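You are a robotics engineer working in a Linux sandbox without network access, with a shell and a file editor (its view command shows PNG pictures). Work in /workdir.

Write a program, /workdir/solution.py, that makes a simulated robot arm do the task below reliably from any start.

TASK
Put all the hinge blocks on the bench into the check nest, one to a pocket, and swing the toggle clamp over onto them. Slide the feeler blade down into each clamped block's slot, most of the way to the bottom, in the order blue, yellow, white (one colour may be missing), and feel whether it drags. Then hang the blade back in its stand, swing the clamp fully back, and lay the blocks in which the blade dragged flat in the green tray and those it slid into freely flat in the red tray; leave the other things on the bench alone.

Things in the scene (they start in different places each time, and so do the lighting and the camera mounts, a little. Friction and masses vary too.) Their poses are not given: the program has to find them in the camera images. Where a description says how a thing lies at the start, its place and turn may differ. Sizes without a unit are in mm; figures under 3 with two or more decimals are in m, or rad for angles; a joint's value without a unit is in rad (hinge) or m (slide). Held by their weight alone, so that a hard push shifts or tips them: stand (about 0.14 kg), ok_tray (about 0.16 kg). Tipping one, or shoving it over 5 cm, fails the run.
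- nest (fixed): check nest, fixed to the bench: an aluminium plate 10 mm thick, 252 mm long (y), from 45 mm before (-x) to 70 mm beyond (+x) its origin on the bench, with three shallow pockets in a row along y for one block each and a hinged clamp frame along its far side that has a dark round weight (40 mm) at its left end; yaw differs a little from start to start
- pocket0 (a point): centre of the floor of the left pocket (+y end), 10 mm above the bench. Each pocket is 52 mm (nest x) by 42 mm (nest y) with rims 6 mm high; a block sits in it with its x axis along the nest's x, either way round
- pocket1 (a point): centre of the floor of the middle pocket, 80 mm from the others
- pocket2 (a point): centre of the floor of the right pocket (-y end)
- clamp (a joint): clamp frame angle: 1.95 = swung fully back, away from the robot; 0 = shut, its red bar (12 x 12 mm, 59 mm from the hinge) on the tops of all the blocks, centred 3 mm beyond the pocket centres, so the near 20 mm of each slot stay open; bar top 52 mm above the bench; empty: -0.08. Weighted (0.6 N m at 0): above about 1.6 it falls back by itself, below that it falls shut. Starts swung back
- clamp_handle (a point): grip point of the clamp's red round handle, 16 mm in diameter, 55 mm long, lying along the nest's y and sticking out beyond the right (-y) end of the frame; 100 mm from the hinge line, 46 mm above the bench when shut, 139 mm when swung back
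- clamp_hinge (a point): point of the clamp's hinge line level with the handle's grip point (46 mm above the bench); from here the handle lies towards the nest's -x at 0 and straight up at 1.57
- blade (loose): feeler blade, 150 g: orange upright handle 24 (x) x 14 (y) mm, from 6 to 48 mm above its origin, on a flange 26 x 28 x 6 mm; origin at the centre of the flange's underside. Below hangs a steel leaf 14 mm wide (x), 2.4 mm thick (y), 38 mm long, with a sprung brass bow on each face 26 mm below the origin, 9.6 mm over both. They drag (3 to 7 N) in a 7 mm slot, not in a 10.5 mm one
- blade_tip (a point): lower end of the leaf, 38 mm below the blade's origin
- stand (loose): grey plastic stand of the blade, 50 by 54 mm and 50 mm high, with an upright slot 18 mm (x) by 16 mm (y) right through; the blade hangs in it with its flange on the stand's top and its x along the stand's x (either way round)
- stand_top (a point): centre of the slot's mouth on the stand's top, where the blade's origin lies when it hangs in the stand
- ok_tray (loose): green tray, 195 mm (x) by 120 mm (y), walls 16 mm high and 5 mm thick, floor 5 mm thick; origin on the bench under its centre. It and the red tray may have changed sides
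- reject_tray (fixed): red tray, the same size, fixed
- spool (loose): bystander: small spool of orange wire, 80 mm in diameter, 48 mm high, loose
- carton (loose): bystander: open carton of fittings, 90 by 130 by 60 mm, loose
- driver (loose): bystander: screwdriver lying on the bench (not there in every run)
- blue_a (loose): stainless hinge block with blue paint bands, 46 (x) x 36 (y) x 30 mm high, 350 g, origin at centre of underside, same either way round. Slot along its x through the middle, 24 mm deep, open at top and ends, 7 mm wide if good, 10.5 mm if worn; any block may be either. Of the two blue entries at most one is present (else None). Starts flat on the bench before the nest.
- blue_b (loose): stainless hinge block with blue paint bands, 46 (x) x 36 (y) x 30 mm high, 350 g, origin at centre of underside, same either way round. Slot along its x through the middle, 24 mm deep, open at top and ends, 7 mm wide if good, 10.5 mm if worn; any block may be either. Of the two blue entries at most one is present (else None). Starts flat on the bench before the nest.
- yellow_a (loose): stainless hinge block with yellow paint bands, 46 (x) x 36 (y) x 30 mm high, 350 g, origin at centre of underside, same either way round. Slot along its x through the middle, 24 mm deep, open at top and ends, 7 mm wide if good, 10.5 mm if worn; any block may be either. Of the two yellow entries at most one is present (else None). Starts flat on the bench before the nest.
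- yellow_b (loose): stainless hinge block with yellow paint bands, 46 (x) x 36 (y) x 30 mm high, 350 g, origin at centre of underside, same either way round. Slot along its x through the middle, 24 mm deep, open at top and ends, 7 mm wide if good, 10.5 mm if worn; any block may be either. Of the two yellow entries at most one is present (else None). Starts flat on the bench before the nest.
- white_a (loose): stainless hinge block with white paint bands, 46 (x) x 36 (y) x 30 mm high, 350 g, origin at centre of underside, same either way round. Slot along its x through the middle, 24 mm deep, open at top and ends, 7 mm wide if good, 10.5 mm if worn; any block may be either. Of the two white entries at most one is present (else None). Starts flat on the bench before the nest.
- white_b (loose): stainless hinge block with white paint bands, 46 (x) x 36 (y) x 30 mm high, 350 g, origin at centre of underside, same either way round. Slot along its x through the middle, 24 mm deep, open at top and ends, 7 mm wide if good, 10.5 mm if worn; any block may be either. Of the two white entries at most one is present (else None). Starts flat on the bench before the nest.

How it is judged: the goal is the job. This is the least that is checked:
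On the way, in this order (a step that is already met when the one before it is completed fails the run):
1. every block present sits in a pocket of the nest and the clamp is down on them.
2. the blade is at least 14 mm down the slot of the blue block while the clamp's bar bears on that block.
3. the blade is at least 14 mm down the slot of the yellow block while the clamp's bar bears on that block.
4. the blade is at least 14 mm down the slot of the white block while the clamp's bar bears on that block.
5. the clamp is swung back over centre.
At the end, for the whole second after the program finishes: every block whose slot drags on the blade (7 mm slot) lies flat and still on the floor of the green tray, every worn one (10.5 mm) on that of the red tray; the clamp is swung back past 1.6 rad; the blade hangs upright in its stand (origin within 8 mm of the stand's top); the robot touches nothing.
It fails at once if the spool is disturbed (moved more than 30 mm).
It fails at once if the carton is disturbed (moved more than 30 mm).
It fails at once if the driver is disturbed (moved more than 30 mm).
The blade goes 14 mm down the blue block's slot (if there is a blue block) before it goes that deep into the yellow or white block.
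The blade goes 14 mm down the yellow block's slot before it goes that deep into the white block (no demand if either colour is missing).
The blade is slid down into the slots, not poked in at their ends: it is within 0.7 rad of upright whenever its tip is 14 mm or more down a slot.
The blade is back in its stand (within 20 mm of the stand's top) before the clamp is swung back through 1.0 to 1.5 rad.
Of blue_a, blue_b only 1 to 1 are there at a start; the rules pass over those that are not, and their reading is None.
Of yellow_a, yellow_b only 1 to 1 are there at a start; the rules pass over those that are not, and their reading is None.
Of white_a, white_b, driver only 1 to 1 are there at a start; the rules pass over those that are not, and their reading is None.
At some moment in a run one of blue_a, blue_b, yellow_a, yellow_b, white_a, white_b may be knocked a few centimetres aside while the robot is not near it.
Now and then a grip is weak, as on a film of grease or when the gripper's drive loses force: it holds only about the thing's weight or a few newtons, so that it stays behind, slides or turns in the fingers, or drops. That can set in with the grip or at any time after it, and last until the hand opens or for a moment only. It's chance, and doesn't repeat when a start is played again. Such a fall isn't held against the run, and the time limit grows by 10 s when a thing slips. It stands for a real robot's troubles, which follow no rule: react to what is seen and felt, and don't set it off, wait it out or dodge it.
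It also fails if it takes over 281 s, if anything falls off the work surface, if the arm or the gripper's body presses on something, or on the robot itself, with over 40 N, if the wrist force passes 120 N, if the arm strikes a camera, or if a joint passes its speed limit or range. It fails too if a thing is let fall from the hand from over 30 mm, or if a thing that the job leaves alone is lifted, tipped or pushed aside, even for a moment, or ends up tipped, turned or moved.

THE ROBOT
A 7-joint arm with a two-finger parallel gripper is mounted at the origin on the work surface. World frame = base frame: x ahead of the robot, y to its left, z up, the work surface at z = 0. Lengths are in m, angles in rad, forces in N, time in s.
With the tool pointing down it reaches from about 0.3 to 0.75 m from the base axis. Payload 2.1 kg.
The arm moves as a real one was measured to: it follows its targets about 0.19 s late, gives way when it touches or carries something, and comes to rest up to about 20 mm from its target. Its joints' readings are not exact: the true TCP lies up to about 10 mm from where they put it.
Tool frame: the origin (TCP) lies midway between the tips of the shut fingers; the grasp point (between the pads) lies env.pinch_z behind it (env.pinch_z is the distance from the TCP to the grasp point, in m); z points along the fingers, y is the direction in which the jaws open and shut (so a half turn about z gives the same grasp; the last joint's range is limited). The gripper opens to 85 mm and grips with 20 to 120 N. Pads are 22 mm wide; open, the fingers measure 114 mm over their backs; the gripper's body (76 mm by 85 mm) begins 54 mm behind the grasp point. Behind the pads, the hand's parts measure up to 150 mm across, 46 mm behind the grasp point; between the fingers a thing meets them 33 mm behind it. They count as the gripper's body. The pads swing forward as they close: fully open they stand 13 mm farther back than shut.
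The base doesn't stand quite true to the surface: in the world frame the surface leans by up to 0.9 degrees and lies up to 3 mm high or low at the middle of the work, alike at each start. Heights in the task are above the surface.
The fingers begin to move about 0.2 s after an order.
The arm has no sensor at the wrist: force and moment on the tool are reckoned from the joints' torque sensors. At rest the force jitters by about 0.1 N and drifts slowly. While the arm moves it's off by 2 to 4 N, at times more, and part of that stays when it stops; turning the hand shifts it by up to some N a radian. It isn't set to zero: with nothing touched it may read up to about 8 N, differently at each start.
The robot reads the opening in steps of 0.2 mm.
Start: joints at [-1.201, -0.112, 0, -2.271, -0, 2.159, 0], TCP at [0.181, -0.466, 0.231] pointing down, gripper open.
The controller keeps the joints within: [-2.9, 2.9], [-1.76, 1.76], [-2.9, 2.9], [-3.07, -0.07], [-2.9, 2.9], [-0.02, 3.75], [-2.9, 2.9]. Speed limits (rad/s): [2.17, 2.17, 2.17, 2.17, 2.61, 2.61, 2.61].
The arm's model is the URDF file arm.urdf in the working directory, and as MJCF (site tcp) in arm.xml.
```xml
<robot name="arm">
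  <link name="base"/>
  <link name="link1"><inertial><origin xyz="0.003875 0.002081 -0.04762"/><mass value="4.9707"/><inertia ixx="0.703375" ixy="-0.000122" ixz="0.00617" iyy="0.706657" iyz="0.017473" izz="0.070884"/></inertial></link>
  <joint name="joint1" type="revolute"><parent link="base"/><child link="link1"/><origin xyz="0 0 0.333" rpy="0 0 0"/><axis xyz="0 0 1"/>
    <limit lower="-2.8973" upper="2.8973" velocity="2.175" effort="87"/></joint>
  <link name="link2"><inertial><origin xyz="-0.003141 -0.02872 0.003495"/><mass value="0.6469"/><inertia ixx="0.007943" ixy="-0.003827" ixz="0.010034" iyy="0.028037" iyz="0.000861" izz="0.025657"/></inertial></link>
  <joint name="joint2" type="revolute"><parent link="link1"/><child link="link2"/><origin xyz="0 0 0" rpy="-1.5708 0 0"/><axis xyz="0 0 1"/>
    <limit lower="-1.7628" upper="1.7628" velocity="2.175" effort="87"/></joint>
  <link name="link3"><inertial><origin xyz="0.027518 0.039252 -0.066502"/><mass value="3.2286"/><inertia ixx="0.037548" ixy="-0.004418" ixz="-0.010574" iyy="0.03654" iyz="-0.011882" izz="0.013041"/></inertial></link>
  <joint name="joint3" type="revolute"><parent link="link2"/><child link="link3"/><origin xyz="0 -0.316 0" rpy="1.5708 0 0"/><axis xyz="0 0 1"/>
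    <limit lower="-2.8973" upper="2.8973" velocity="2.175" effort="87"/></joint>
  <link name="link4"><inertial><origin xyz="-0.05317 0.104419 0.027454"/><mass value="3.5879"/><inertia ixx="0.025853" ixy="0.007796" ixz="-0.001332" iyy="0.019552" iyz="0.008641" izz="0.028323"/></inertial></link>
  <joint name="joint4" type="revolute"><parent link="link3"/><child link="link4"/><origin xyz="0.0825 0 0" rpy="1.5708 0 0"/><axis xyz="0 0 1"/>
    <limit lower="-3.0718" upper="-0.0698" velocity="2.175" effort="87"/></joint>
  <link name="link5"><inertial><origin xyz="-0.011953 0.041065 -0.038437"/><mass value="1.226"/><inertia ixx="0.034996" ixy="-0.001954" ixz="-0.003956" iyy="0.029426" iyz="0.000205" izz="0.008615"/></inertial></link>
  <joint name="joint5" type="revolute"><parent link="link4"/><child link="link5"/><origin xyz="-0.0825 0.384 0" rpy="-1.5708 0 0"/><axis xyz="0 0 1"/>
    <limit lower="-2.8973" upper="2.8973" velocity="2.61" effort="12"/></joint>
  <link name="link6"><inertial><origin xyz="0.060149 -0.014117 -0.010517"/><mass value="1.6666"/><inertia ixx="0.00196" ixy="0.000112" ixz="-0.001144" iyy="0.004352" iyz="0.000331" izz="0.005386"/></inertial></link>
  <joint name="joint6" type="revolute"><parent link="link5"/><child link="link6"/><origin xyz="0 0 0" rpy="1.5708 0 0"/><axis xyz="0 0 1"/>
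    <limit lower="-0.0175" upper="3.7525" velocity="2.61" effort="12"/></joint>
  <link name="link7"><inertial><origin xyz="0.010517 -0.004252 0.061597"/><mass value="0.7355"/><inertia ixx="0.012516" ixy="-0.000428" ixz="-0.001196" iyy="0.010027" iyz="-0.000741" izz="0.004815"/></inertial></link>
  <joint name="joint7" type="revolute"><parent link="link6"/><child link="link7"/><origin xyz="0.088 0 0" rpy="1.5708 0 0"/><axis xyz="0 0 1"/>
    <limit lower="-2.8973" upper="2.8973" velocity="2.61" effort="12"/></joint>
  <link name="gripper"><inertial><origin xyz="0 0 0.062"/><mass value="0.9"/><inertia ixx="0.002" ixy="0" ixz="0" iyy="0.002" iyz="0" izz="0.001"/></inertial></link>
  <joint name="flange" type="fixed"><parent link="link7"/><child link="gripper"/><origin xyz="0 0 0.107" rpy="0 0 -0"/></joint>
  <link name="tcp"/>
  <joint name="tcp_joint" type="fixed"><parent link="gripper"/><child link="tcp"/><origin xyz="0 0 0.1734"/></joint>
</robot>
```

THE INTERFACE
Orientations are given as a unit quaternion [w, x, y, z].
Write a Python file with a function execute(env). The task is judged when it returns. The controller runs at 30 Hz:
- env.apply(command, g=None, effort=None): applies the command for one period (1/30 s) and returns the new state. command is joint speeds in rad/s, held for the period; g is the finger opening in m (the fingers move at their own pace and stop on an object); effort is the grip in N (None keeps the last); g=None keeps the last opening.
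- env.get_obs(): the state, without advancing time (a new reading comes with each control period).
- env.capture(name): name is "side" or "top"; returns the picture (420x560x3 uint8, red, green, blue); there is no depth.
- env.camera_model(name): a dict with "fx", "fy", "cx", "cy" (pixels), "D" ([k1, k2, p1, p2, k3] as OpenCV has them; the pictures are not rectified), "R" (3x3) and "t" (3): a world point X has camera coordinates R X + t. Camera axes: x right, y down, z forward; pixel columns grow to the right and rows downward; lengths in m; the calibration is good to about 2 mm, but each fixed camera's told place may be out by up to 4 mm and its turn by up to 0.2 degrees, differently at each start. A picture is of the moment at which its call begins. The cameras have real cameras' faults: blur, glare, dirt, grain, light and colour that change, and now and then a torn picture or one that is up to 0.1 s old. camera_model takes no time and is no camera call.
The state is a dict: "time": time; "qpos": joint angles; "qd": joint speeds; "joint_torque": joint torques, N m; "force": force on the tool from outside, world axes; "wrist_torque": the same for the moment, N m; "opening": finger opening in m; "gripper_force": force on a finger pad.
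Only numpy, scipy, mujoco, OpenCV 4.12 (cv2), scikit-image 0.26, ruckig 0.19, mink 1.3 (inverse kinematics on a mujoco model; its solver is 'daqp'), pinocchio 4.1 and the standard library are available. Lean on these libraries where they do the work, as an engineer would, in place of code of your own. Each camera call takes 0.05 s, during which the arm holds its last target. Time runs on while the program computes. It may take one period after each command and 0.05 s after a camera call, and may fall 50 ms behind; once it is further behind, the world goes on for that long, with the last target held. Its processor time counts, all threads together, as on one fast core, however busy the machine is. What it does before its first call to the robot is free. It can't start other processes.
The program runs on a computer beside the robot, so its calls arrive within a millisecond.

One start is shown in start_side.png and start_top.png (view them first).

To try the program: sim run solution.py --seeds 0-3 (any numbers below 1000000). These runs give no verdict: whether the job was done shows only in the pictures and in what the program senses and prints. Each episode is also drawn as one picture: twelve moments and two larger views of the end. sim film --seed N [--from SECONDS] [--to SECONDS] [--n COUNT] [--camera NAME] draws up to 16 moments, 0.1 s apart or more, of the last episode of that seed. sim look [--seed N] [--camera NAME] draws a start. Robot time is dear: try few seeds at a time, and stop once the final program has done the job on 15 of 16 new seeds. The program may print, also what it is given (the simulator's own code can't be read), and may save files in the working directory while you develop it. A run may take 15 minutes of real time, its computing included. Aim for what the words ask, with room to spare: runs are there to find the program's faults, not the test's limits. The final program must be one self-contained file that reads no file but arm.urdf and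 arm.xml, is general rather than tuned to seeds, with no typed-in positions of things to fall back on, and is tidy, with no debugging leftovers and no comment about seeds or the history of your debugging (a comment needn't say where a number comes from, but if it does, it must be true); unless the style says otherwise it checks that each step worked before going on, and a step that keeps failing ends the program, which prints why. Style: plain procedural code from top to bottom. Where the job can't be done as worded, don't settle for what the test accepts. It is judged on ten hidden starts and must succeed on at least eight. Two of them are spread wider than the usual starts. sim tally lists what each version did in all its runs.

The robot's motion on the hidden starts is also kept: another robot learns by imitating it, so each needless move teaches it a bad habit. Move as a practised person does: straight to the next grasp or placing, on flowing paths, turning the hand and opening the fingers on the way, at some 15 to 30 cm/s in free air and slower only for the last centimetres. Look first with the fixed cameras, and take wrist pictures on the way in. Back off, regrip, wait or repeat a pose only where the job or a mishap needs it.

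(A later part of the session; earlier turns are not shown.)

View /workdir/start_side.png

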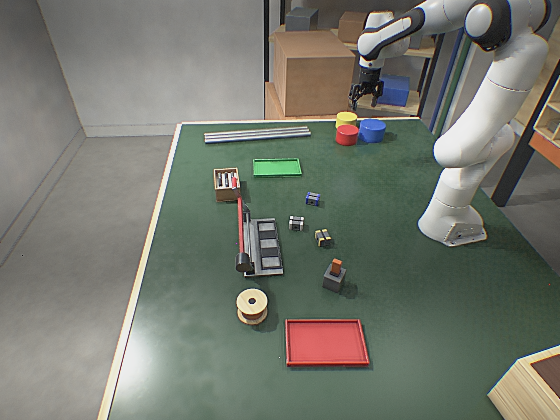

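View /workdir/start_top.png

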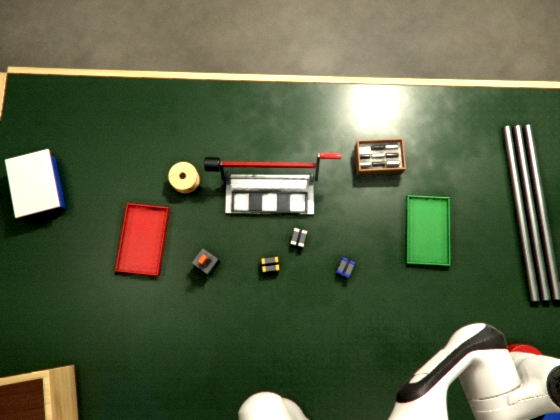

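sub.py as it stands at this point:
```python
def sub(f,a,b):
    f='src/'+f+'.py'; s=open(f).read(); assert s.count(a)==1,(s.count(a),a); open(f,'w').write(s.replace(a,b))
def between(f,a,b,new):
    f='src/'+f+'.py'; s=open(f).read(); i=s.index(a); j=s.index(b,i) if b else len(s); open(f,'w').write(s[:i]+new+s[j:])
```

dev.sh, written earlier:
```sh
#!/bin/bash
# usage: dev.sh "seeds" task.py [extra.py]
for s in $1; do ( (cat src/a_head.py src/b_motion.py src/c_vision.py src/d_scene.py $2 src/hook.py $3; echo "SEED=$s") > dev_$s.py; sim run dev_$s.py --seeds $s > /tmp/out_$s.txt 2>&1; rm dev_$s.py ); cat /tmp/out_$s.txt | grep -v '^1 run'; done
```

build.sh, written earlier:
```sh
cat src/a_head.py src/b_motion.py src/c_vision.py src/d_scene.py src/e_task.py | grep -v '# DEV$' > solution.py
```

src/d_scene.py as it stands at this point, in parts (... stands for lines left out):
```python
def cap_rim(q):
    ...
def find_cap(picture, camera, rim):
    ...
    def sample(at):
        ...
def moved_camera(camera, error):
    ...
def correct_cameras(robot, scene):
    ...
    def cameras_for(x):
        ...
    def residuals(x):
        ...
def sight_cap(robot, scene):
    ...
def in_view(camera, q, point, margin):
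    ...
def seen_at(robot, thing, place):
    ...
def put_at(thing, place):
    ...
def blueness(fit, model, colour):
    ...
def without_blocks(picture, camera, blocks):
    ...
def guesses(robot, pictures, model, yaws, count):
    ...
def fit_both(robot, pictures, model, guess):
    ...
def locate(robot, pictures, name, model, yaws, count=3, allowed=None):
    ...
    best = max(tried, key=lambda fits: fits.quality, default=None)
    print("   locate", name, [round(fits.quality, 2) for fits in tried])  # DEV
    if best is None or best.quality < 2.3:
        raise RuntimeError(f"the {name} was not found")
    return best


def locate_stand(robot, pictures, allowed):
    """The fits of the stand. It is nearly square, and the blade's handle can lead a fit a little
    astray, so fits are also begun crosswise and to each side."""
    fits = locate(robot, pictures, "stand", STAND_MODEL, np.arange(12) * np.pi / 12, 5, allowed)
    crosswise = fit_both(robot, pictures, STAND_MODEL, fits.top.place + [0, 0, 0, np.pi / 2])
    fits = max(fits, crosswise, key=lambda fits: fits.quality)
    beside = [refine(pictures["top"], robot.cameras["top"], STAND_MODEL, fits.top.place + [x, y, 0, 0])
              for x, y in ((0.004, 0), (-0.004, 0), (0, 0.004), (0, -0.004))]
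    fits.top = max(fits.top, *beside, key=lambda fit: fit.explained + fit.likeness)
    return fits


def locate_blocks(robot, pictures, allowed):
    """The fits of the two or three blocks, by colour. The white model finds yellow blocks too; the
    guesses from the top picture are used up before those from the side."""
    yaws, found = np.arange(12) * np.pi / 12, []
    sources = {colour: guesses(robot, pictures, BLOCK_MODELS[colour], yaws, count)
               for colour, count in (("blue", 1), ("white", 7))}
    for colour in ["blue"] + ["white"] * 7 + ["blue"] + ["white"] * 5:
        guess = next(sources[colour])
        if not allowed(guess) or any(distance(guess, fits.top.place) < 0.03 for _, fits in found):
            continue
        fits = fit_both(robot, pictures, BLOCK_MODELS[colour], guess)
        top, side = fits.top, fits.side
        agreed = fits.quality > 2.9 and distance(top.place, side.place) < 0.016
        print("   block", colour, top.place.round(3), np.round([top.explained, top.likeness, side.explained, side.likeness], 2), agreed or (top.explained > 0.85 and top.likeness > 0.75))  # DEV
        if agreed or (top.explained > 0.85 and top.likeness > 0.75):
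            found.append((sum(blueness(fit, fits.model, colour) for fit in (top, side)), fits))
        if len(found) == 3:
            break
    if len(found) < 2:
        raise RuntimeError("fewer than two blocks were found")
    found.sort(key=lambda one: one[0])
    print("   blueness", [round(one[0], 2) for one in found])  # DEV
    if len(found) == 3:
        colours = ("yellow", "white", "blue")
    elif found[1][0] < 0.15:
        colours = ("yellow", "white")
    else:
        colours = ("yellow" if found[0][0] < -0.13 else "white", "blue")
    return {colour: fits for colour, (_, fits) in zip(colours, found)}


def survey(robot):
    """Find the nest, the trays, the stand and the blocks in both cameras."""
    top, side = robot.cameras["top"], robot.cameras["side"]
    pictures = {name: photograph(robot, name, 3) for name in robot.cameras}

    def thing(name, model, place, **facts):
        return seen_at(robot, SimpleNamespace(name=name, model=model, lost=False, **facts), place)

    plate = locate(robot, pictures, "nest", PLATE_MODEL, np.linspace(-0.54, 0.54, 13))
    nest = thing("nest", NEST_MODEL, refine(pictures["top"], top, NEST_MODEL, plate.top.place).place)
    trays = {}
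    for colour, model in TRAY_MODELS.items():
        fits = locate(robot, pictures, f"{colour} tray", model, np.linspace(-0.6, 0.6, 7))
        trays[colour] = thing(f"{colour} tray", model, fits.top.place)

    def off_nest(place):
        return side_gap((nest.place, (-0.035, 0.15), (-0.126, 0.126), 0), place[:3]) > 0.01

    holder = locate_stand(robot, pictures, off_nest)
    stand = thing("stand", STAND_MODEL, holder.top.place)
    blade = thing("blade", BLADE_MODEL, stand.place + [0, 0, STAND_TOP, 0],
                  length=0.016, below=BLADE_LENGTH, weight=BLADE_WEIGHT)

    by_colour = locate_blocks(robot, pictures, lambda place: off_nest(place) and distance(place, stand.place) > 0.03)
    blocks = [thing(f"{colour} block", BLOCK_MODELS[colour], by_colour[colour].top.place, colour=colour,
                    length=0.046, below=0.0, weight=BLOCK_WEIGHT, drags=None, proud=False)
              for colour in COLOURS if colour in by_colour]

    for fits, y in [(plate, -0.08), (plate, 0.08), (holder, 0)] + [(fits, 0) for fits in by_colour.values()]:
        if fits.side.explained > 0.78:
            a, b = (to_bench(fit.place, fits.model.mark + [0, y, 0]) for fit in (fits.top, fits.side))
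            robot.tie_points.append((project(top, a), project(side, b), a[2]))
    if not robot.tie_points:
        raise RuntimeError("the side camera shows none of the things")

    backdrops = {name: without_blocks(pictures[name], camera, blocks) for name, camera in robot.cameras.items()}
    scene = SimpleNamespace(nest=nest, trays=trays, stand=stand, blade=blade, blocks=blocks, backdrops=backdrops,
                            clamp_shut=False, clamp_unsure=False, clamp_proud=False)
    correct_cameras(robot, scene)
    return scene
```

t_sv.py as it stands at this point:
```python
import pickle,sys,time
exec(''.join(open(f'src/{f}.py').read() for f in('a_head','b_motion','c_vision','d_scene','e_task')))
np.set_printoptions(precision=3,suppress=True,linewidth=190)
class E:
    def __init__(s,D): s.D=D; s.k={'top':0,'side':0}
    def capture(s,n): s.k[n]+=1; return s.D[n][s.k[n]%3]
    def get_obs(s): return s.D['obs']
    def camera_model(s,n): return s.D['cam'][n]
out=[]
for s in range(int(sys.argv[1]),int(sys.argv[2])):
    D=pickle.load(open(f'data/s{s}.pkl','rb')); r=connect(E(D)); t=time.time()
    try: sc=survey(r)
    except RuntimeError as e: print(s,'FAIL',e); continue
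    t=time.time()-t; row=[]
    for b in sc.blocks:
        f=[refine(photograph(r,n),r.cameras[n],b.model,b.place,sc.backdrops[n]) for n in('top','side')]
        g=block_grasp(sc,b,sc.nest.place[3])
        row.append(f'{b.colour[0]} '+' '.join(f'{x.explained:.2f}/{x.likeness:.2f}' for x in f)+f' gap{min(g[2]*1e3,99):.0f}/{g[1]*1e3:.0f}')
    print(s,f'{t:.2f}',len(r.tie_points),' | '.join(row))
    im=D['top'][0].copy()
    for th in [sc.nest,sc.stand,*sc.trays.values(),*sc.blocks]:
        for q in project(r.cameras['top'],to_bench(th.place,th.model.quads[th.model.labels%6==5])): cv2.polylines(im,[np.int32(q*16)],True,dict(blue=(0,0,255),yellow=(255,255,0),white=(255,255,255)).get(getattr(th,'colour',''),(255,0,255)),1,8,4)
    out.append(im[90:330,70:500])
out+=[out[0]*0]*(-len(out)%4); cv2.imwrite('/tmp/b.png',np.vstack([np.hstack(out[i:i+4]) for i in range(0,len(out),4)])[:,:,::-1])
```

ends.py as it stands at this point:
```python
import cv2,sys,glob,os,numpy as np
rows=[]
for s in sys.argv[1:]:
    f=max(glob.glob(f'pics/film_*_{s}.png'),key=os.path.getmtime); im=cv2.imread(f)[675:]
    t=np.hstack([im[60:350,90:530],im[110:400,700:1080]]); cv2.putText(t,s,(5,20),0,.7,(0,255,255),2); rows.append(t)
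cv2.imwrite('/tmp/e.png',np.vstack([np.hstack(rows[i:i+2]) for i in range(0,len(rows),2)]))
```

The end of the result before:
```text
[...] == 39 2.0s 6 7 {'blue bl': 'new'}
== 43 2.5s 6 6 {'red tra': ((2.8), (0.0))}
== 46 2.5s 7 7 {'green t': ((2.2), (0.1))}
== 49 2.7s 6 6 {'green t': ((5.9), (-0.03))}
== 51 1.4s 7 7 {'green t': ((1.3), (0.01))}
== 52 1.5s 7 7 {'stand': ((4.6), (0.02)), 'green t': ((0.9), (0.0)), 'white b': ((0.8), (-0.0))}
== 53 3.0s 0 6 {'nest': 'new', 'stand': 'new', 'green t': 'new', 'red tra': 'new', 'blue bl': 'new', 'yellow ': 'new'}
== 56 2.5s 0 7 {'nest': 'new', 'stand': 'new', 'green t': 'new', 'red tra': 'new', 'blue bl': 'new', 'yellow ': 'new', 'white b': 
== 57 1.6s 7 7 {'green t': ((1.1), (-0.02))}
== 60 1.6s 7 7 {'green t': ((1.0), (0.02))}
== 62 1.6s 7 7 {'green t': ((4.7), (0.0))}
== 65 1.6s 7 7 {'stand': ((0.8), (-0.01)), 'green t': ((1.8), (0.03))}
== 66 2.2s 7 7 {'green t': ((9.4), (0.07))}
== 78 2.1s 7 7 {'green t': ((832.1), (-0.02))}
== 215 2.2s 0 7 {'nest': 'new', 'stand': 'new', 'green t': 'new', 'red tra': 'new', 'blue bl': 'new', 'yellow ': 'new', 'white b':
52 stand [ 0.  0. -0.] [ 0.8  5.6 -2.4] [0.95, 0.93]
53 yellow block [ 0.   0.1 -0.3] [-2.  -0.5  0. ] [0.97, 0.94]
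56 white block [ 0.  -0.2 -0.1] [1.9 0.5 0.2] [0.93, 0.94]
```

```bash
cd /workdir; export OMP_NUM_THREADS=1; cat > t_52.py <<'E'
import pickle,sys,io,contextlib
exec(open('t_sv.py').read().split('out=[]')[0])
D=pickle.load(open(f'data/s52.pkl','rb')); r=connect(E(D))
with contextlib.redirect_stdout(io.StringIO()): sc=survey(r)
P=photograph(r,'top',3)
for y in (-4,0,2,4,6,8):
    f=refine(P,r.cameras['top'],STAND_MODEL,sc.stand.place+[0,y/1e3,0,0]); print(y,(f.place-sc.stand.place)*1e3,round(f.explained,3),round(f.likeness,3))
E
python3 t_52.py
```

```text
-4 [-0.026 -0.268  0.     2.535] 0.965 0.826
0 [ 0.022  0.052  0.    -0.355] 0.951 0.835
2 [ 0.003  1.99   0.    -6.272] 0.949 0.858
4 [ 0.096  5.337  0.    21.265] 0.965 0.791
6 [ 0.091  5.686  0.    25.147] 0.964 0.772
8 [ 0.048  5.893  0.    27.263] 0.967 0.756
```

```bash
cd /workdir; export OMP_NUM_THREADS=1; python3 - <<'E'
from sub import *
between('d_scene','def locate_stand','def locate_blocks','')
sub('d_scene','''    holder = locate_stand(robot, pictures, off_nest)
''','''    holder = locate(robot, pictures, "stand", STAND_MODEL, np.arange(12) * np.pi / 12, 5, off_nest)
    crosswise = fit_both(robot, pictures, STAND_MODEL, holder.top.place + [0, 0, 0, np.pi / 2])
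    holder = max(holder, crosswise, key=lambda fits: fits.quality)
''')
E
./dev.sh "39 56 78 52 48" src/e_task.py | grep -v 'redness\|locate\|  block\|blueness\|printed\|drag.*block' | cut -c1-140
```

```text
seed 39: ran (67.65 s, 1.28 s of it while the program computed)
  peaks (forces smoothed over 0.04 s; joint_speed as a share of its limit): {'wrist_N': 19.94, 'joint_speed': 0.58}
    [0.0] blocks found: blue, yellow, white
    [3.7]    in place? blue block side [-0.4 -0.6  0.  -8.3] 0.9 0.82
    [6.7] the grip on the blue block was weak
    [10.4]    set down blue block -0.3 0.8
    [11.4]    in place? yellow block side [ 0.5 -0.6  0.   4.8] 0.95 0.84
    [13.5]    in place? blue block side [1.  0.2 0.  2.8] 0.92 0.88
    [14.4]    set down yellow block -0.2 -0.1
    [18.2]    in place? yellow block side [ 0.1  0.   0.  11.9] 0.94 0.83
    [19.2]    set down white block -0.4 6.0
    [21.8]    in place? blue block top [ -1.1  -0.4   0.  -67. ] 0.69 0.9
    [21.8]    in place? yellow block side [ 0.2 -0.1  0.  13.4] 0.93 0.83
    [21.8]    in place? white block side [ -0.4   0.    0.  -23.4] 0.84 0.88
    [24.3]    clamp 0.1025 [-1.7  2.1 -0.3  0.3  0.7  2.2]
    [30.9] taking a fresh grip on the blade
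    [33.0] blue block: the blade slides freely (0.5 N, 19 mm down)
    [36.6] yellow block: the blade drags (6.0 N, 19 mm down)
    [40.0] white block: the blade drags (7.3 N, 19 mm down)
    [43.0]    hung [-0.9  0.2 -0.  -0. ]
    [45.6]    blade? side [ 0.5  0.7 -0.  15.3] 0.94 0.79 119.95394387722679 86.53786690328833
    [47.8]    clamp 0.1004 [-0.1 -2.5 -0.5 -0.4 -2.7  2. ]
    [49.8]    in place? white block side [ -0.4   0.    0.  -14.2] 0.95 0.89
    [53.3]    set down white block -0.2 0.4
    [55.2]    in place? yellow block side [-0.3  0.7  0.   7.1] 0.95 0.82
    [58.0]    in place? white block side [ -0.3  -2.8   0.  -14.9] 0.85 0.88
    [58.9]    set down yellow block 0.2 0.3
    [61.0]    in place? blue block side [0.2 0.9 0.  5.3] 0.92 0.87
    [64.8]    set down blue block -0.5 0.7
    [66.2]    in place? yellow block top [ 0.8 -0.6  0.  -6.8] 0.93 0.86
    [66.2]    in place? white block top [ 0.  -1.   0.  -0.4] 0.95 0.93
    [66.2] done
    weak: [(5.4, 'blue block', 24), (29.7, 'blade', 32)]
seed 39 drawn, picture: /workdir/pics/film_152_39.png
seed 56: ran (67.1 s, 2.42 s of it while the program computed)
  peaks (forces smoothed over 0.04 s; joint_speed as a share of its limit): {'wrist_N': 11.17, 'joint_speed': 0.6}
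    [0.0] blocks found: blue, yellow, white
    [4.8]    in place? blue block side [0.9 0.3 0.  8.2] 0.95 0.74
    [8.6]    set down blue block -0.2 0.1
    [12.1]    in place? blue block side [1.2 0.1 0.  0.6] 0.9 0.9
    [13.0]    set down yellow block -0.4 -0.3
    [17.5]    in place? yellow block side [ 1.   0.1  0.  -7.5] 0.93 0.84
    [18.4]    set down white block -0.1 0.5
    [21.1]    in place? blue block top [ 2.   0.1  0.  -5.9] 0.88 0.84
    [21.1]    in place? yellow block side [ 1.1  0.   0.  -8.3] 0.93 0.84
    [21.1]    in place? white block side [ 2.2 -0.1  0.  10.1] 0.92 0.86
    [23.6]    clamp 0.1015 [-0.9  1.6 -0.1  1.  -0.2 -1.9]
    [31.7] blue block: the blade slides freely (-0.2 N, 19 mm down)
    [35.2] yellow block: the blade drags (7.7 N, 20 mm down)
    [38.7] white block: the blade drags (6.3 N, 19 mm down)
    [42.1]    hung [-0.6  0.  -0.2  0. ]
    [45.3]    blade? side [-2.1  0.1 -0.   3.3] 0.91 0.74 194.996312022172 130.8122858308922
    [47.5]    clamp 0.1006 [ 0.5 -2.5 -0.3  0.1  2.  -2.3]
    [49.5]    in place? white block side [ 2.2  0.3  0.  12.2] 0.93 0.86
    [53.2]    set down white block -0.1 0.3
    [55.1]    in place? yellow block side [ 1.   0.5  0.  -4. ] 0.93 0.84
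    [57.8]    in place? white block side [  3.    0.4   0.  -21.2] 0.91 0.89
    [58.8]    set down yellow block -0.3 0.5
    [60.9]    in place? blue block side [1.2 0.6 0.  1.9] 0.91 0.89
    [64.3]    set down blue block -0.1 0.2
    [65.7]    in place? yellow block top [  1.2   0.2   0.  -28.1] 0.92 0.92
    [65.7]    in place? white block top [  2.    0.6   0.  -11.2] 0.94 0.95
    [65.7] done
    weak: []
seed 56 drawn, picture: /workdir/pics/film_153_56.png
seed 78: ran (65.79 s, 1.69 s of it while the program computed)
  peaks (forces smoothed over 0.04 s; joint_speed as a share of its limit): {'wrist_N': 12.09, 'joint_speed': 0.59}
    [0.0] blocks found: blue, yellow, white
    [7.6]    set down blue block -0.5 0.2
    [8.9]    in place? yellow block side [-0.1  0.7  0.  -6.7] 0.96 0.86
    [11.2]    in place? blue block side [  0.3   0.7   0.  -39.4] 0.92 0.8
    [12.1]    set down yellow block 0.0 -0.7
    [12.8]    in place? white block side [-0.5 -0.8  0.   1.6] 0.96 0.89
    [15.3]    in place? yellow block side [  0.5   0.9   0.  -11.8] 0.93 0.81
    [16.2]    set down white block -0.2 0.5
    [18.7]    in place? blue block top [  0.7   2.1   0.  -35.5] 0.79 0.95
    [18.7]    in place? yellow block side [ 0.5  0.8  0.  -9.9] 0.92 0.81
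    [18.7]    in place? white block side [-0.   0.6  0.   5.4] 0.89 0.84
    [21.2]    clamp 0.1018 [-1.4  2.  -0.3  1.  -0.7 -1.8]
    [29.3] blue block: the blade drags (7.6 N, 19 mm down)
    [32.8] yellow block: the blade drags (9.7 N, 19 mm down)
    [36.2] white block: the blade slides freely (1.2 N, 20 mm down)
    [39.7]    hung [-0.4  0.6 -0.1  0. ]
    [42.8]    blade? side [ -0.4   0.5   0.  -11.2] 0.97 0.82 188.94961163341517 144.09775990531253
    [45.0]    clamp 0.1005 [ 0.2 -2.7 -0.2 -0.4  2.6 -2.1]
    [47.0]    in place? white block side [-0.   0.8  0.   5.6] 0.91 0.84
    [50.3]    set down white block -0.2 0.6
    [52.1]    in place? yellow block side [  0.5   1.2   0.  -10.9] 0.93 0.8
    [56.2]    set down yellow block -0.1 0.5
    [57.9]    in place? blue block top [  0.7   2.3   0.  -42.1] 0.8 0.95
    [61.0]    in place? yellow block side [ -0.1   0.6   0.  -11.8] 0.94 0.88
    [62.2]    set down blue block 0.1 0.1
    [63.6]    in place? white block top [ -8.6   5.    0.  140.2] 0.85 0.44
    [63.6]    in place? white block side [  -6.6    4.1    0.  -141.6] 0.54 0.03
    [63.9]    find 0.0 0 [ 0.405 -0.268  0.005  0.128] 0.97 0.96 0.91 0.87 -0.06
    [63.9] the white block was found again
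    [63.9]    in place? white block top [ 0.  -0.1  0.   1.5] 0.97 0.96
    [63.9] done
    weak: []
seed 78 drawn, picture: /workdir/pics/film_154_78.png
seed 52: ran (70.39 s, 1.29 s of it while the program computed)
  peaks (forces smoothed over 0.04 s; joint_speed as a share of its limit): {'wrist_N': 11.91, 'joint_speed': 0.59}
    [0.0] blocks found: blue, yellow, white
    [3.7]    in place? yellow block side [-0.4 -0.6  0.   4.2] 0.94 0.8
    [7.7]    set down yellow block -0.2 0.5
    [9.2]    in place? white block side [ -0.2   0.4   0.  -22. ] 0.9 0.85
    [11.6]    in place? yellow block side [ -0.4   0.1   0.  -13.7] 0.95 0.73
    [12.5]    set down white block -0.5 -0.1
    [14.3]    in place? blue block side [  0.1   0.6   0.  -21.5] 0.93 0.78
    [17.0]    in place? yellow block side [ 1.6  0.1  0.  -3.5] 0.9 0.67
    [18.2]    set down blue block -0.3 5.3
    [21.1]    in place? blue block top [ 2.6 -2.3  0.  -2.9] 0.9 0.85
    [21.1]    in place? yellow block top [  0.6  -1.4   0.  -12.9] 0.89 0.91
    [21.1]    in place? white block side [-0.1  0.1  0.  -4.9] 0.87 0.73
    [23.7]    clamp 0.1009 [-0.1  1.3 -0.   1.2 -0.6 -2.1]
    [31.3] blue block: the blade slides freely (0.9 N, 20 mm down)
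    [34.7] yellow block: the blade drags (10.0 N, 19 mm down)
    [40.6] white block: the blade slides freely (1.6 N, 21 mm down)
    [43.7]    hung [ 0.1  0.2 -0.2  0. ]
    [46.7]    blade? side [ 0.7  3.   0.  -2.5] 0.91 0.56 110.80566098426506 79.28275897404053
    [48.9]    clamp 0.1002 [ 0.  -2.  -0.5  0.3  0.5 -1.6]
    [50.9]    in place? white block side [ -0.5   0.2   0.  -15.8] 0.94 0.75
    [55.1]    set down white block -0.1 0.7
    [57.8]    in place? yellow block side [ -0.1   1.    0.  -13.7] 0.94 0.7
    [61.3]    set down yellow block -0.1 0.0
    [62.3]    in place? blue block top [ 2.7 -1.8  0.  -1. ] 0.91 0.87
    [66.6]    in place? white block side [ 0.1 -0.5  0.  -1.5] 0.86 0.78
    [67.5]    set down blue block 0.4 -0.1
    [68.9]    in place? blue block side [ 4.   0.2  0.  -4.1] 0.85 0.72
    [68.9]    in place? yellow block top [  0.6   0.4   0.  -16.1] 0.95 0.91
    [68.9]    in place? white block side [ 0.  -0.6  0.   1.5] 0.84 0.79
    [68.9] done
    weak: []
seed 52 drawn, picture: /workdir/pics/film_155_52.png
seed 48: ran (64.25 s, 1.18 s of it while the program computed)
  peaks (forces smoothed over 0.04 s; joint_speed as a share of its limit): {'wrist_N': 20.18, 'joint_speed': 0.54}
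    [0.0] blocks found: blue, yellow, white
    [7.4]    set down yellow block -0.5 0.7
    [11.0]    in place? yellow block side [  0.2   1.1   0.  -14.6] 0.93 0.84
    [12.1]    set down white block -0.1 0.5
    [13.4]    in place? blue block side [ 0.1 -0.3  0.   1.4] 0.9 0.83
    [15.7]    in place? yellow block side [ -0.    1.3   0.  -11.8] 0.93 0.85
    [17.1]    set down blue block -0.2 10.2
    [19.7]    in place? blue block top [ -0.6  -0.    0.  -19.2] 0.89 0.87
    [19.7]    in place? yellow block side [ -0.    1.2   0.  -10.7] 0.92 0.85
    [19.7]    in place? white block side [-0.4  0.7  0.   4.3] 0.91 0.85
    [22.3]    clamp 0.1011 [-0.6  1.5 -0.2  0.4  0.1  3. ]
    [28.9] taking a fresh grip on the blade
    [31.1] blue block: the blade slides freely (1.5 N, 20 mm down)
    [34.5] yellow block: the blade slides freely (-0.4 N, 20 mm down)
    [37.8] white block: the blade slides freely (-0.2 N, 20 mm down)
    [40.7]    hung [-0.8 -0.5 -0.1 -0. ]
    [43.3]    blade? side [-0.   0.3 -0.   6.1] 0.97 0.76 164.53726304858557 107.6017004157266
    [45.5]    clamp 0.1008 [ 0.8 -2.6  0.  -0.6 -0.7  3. ]
    [47.5]    in place? white block side [-0.5  0.9  0.   5.9] 0.92 0.86
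    [51.3]    set down white block 0.0 0.1
    [52.8]    in place? blue block side [-1.4  1.3  0.  -6.1] 0.88 0.85
    [55.3]    in place? white block side [-0.3  0.3  0.  -2.2] 0.93 0.9
    [56.4]    set down blue block -0.7 0.8
    [57.8]    in place? yellow block top [  0.5   1.6   0.  -11.4] 0.93 0.95
    [60.4]    in place? blue block side [ -0.1   0.7   0.  -14.7] 0.91 0.86
    [61.4]    set down yellow block -0.1 0.2
    [62.8]    in place? white block side [-0.3  0.3  0.  -0.9] 0.9 0.9
    [62.8] done
    weak: [(26.8, 'blade', 19)]
seed 48 drawn, picture: /workdir/pics/film_156_48.png
```

View /tmp/b1.png

View /tmp/b2.png

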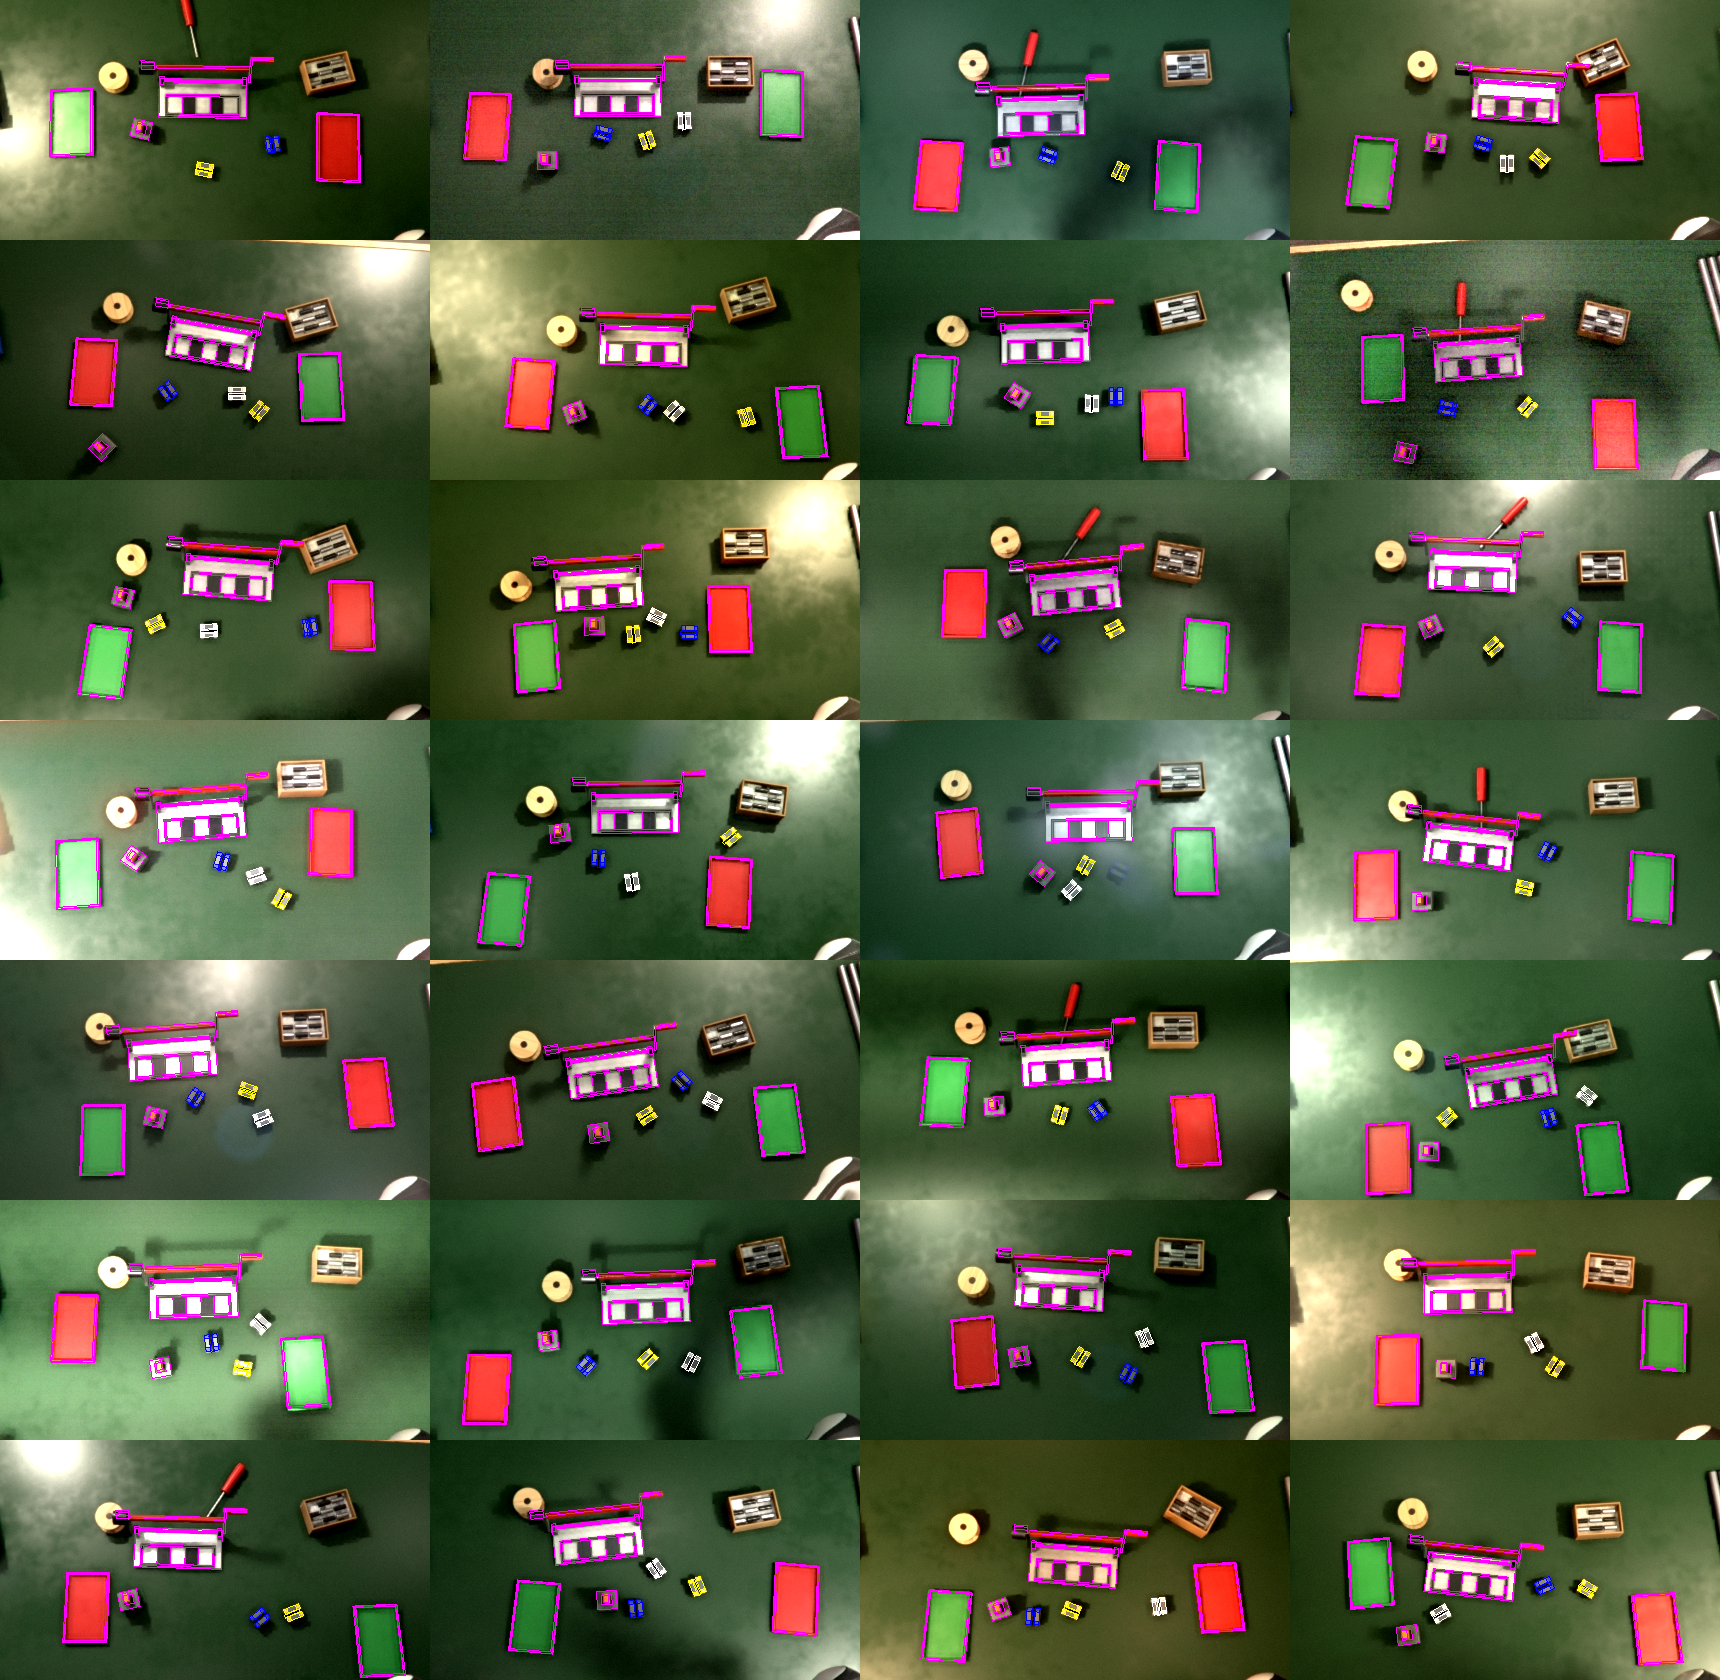

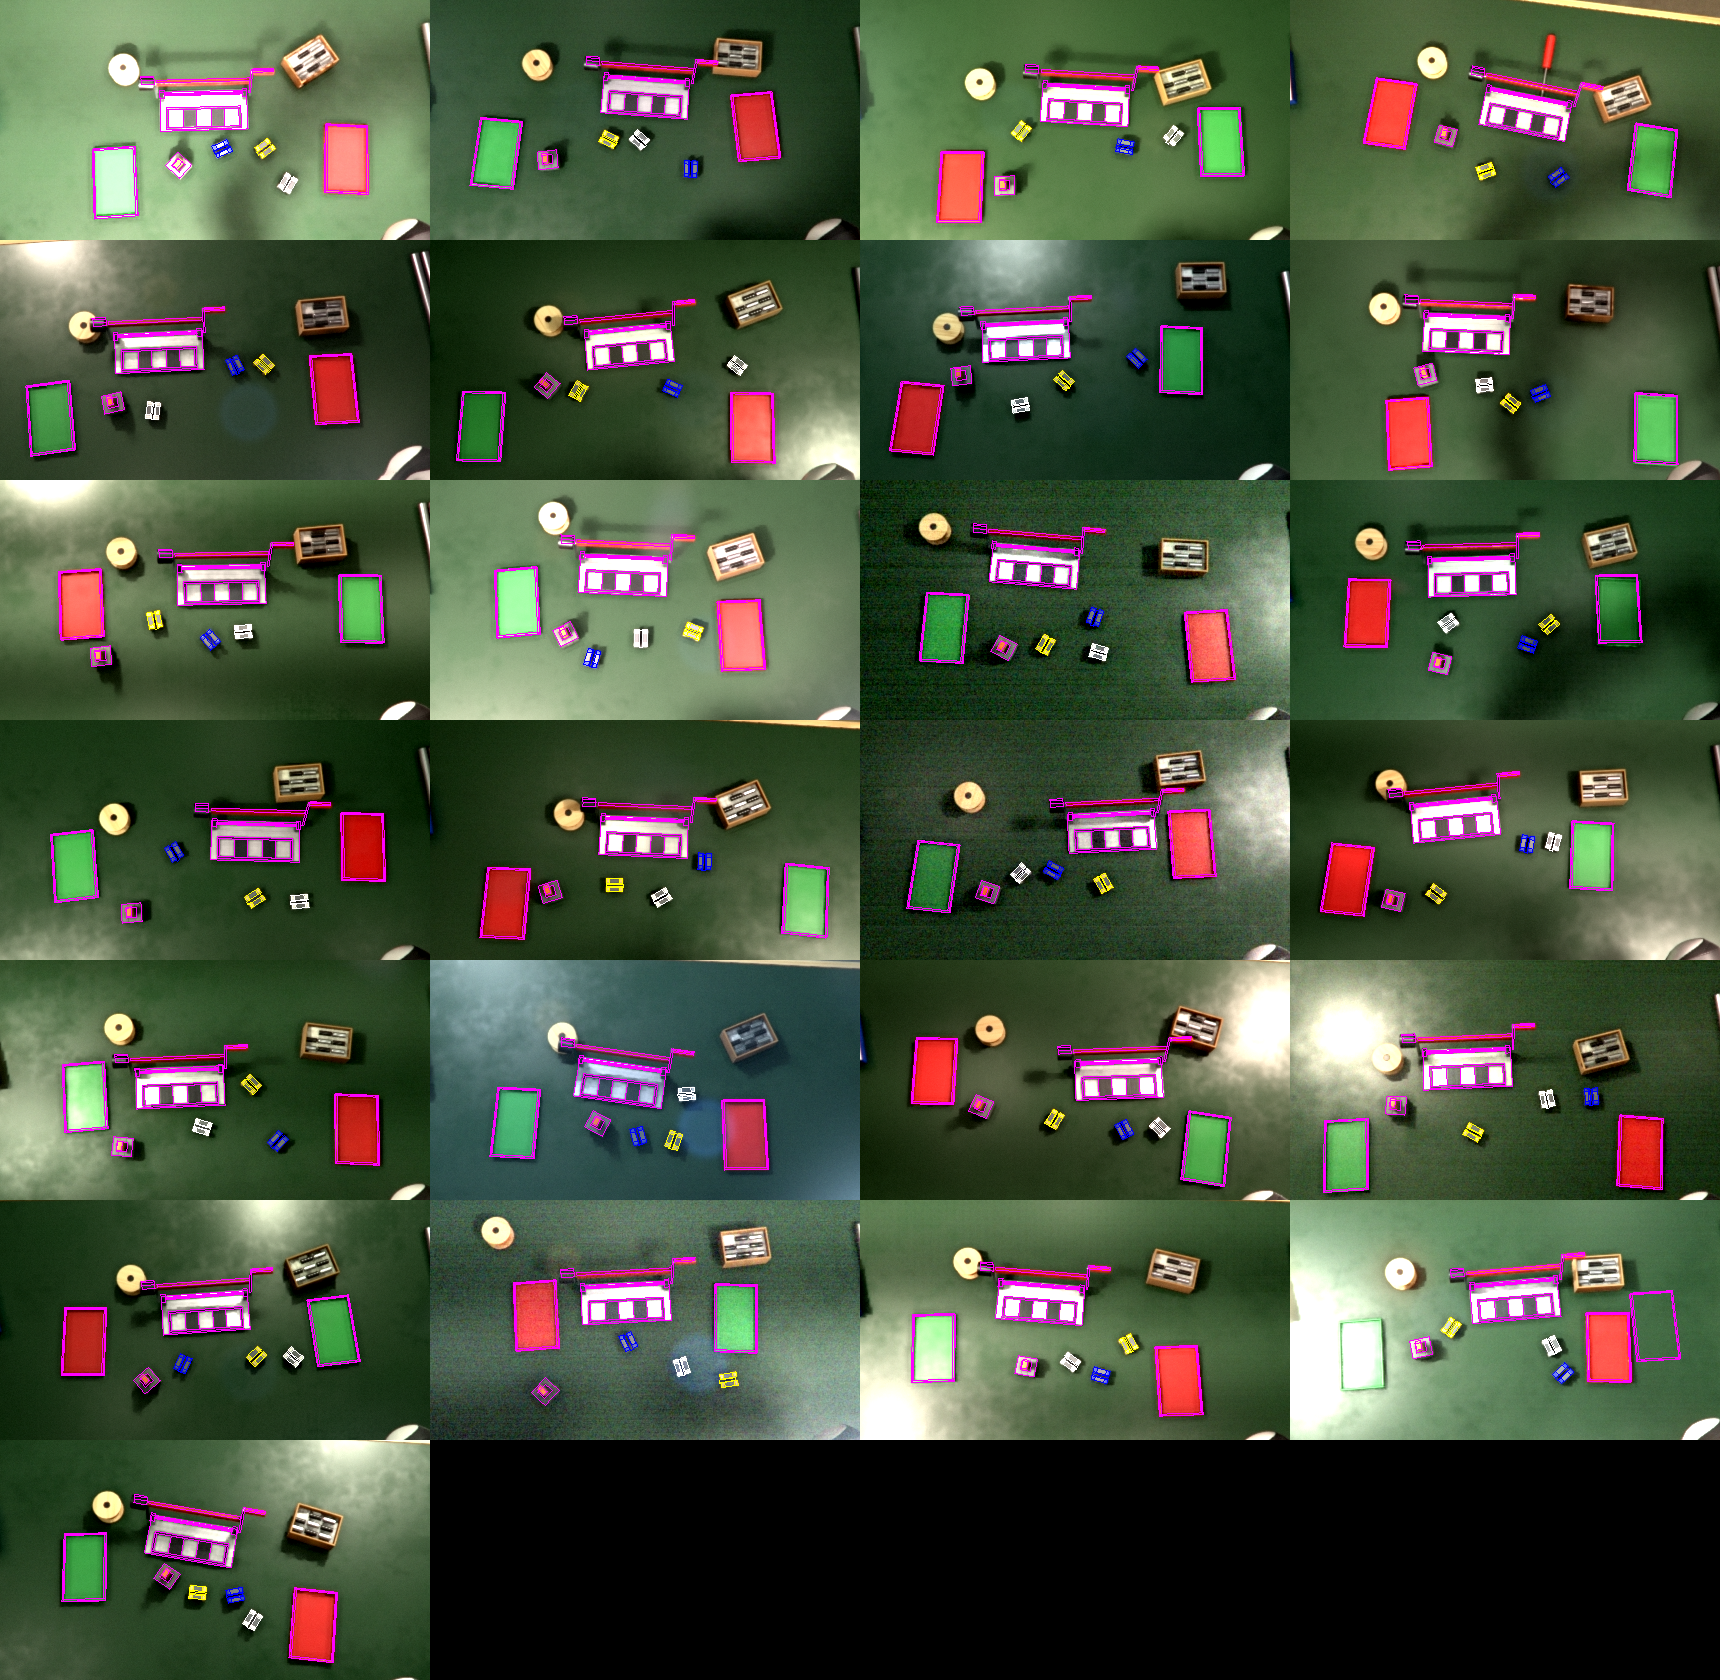

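```bash
cd /workdir; export OMP_NUM_THREADS=1; cat > t_rg.py <<'E'
import pickle,sys,io,contextlib,collections
exec(open('t_sv.py').read().split('out=[]')[0]); R=collections.defaultdict(list)
for s in list(range(80))+[215]:
    D=pickle.load(open(f'data/s{s}.pkl','rb')); r=connect(E(D))
    with contextlib.redirect_stdout(io.StringIO()): sc=survey(r)
    for th in [sc.nest,sc.stand,*sc.trays.values(),*sc.blocks]: R[th.name.split()[-1]].append([*th.place[:2],nearest_yaw(th.place[3],0),np.hypot(*th.place[:2]),s])
for k,v in R.items(): v=np.array(v); print(k,v.min(0)[:4],v[v.argmin(0)[:4],4],v.max(0)[:4],v[v.argmax(0)[:4],4])
E
python3 t_rg.py; bash build.sh; sim run solution.py --seeds 28 | grep -v 'printed:\|drawn'; sim run solution.py --seeds 38 | grep -v 'printed:\|drawn'
cat > bys.py <<'E'
import cv2,sys,glob,os,numpy as np
rows=[]
for s in sys.argv[1:]:
    f=max(glob.glob(f'pics/film_*_{s}.png'),key=os.path.getmtime); im=cv2.imread(f)
    rows.append(np.hstack([cv2.resize(im[:225,:300],(600,450)),im[675:,600:],im[675:,:600]]))
cv2.imwrite('/tmp/e.png',np.vstack(rows))
E
python3 bys.py 28 38
```

View /tmp/e.png

```text
nest [ 0.487 -0.133 -0.119  0.503] [12. 67. 52. 21.] [0.639 0.147 0.117 0.65 ] [65. 12. 73. 65.]
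stand [ 0.315  0.082 -0.734  0.425] [28. 39. 39. 22.] [0.559 0.315 0.902 0.614] [38. 23. 60. 38.]
tray [ 0.343 -0.461 -0.112  0.433] [44. 49. 20. 44.] [0.597 0.456 0.136 0.716] [16.  1. 49. 16.]
block [ 0.374 -0.292 -1.562  0.42 ] [54. 53. 30. 77.] [0.583 0.183 1.529 0.619] [16. 70. 79. 16.]
seed 28: ran (66.04 s, 1.02 s of it while the program computed)
  peaks (forces smoothed over 0.04 s; joint_speed as a share of its limit): {'wrist_N': 10.46, 'joint_speed': 0.58}
    blocks found: blue, yellow, white
    blue block: the blade drags (8.0 N, 20 mm down)
    yellow block: the blade slides freely (-1.2 N, 19 mm down)
    white block: the blade drags (8.3 N, 20 mm down)
    done
1 run
seed 38: ran (65.93 s, 1.04 s of it while the program computed)
  peaks (forces smoothed over 0.04 s; joint_speed as a share of its limit): {'wrist_N': 10.12, 'joint_speed': 0.58}
    blocks found: blue, yellow, white
    taking a fresh grip on the blade
    blue block: the blade slides freely (1.7 N, 21 mm down)
    yellow block: the blade drags (6.7 N, 19 mm down)
    white block: the blade slides freely (0.7 N, 20 mm down)
    done
1 run
```

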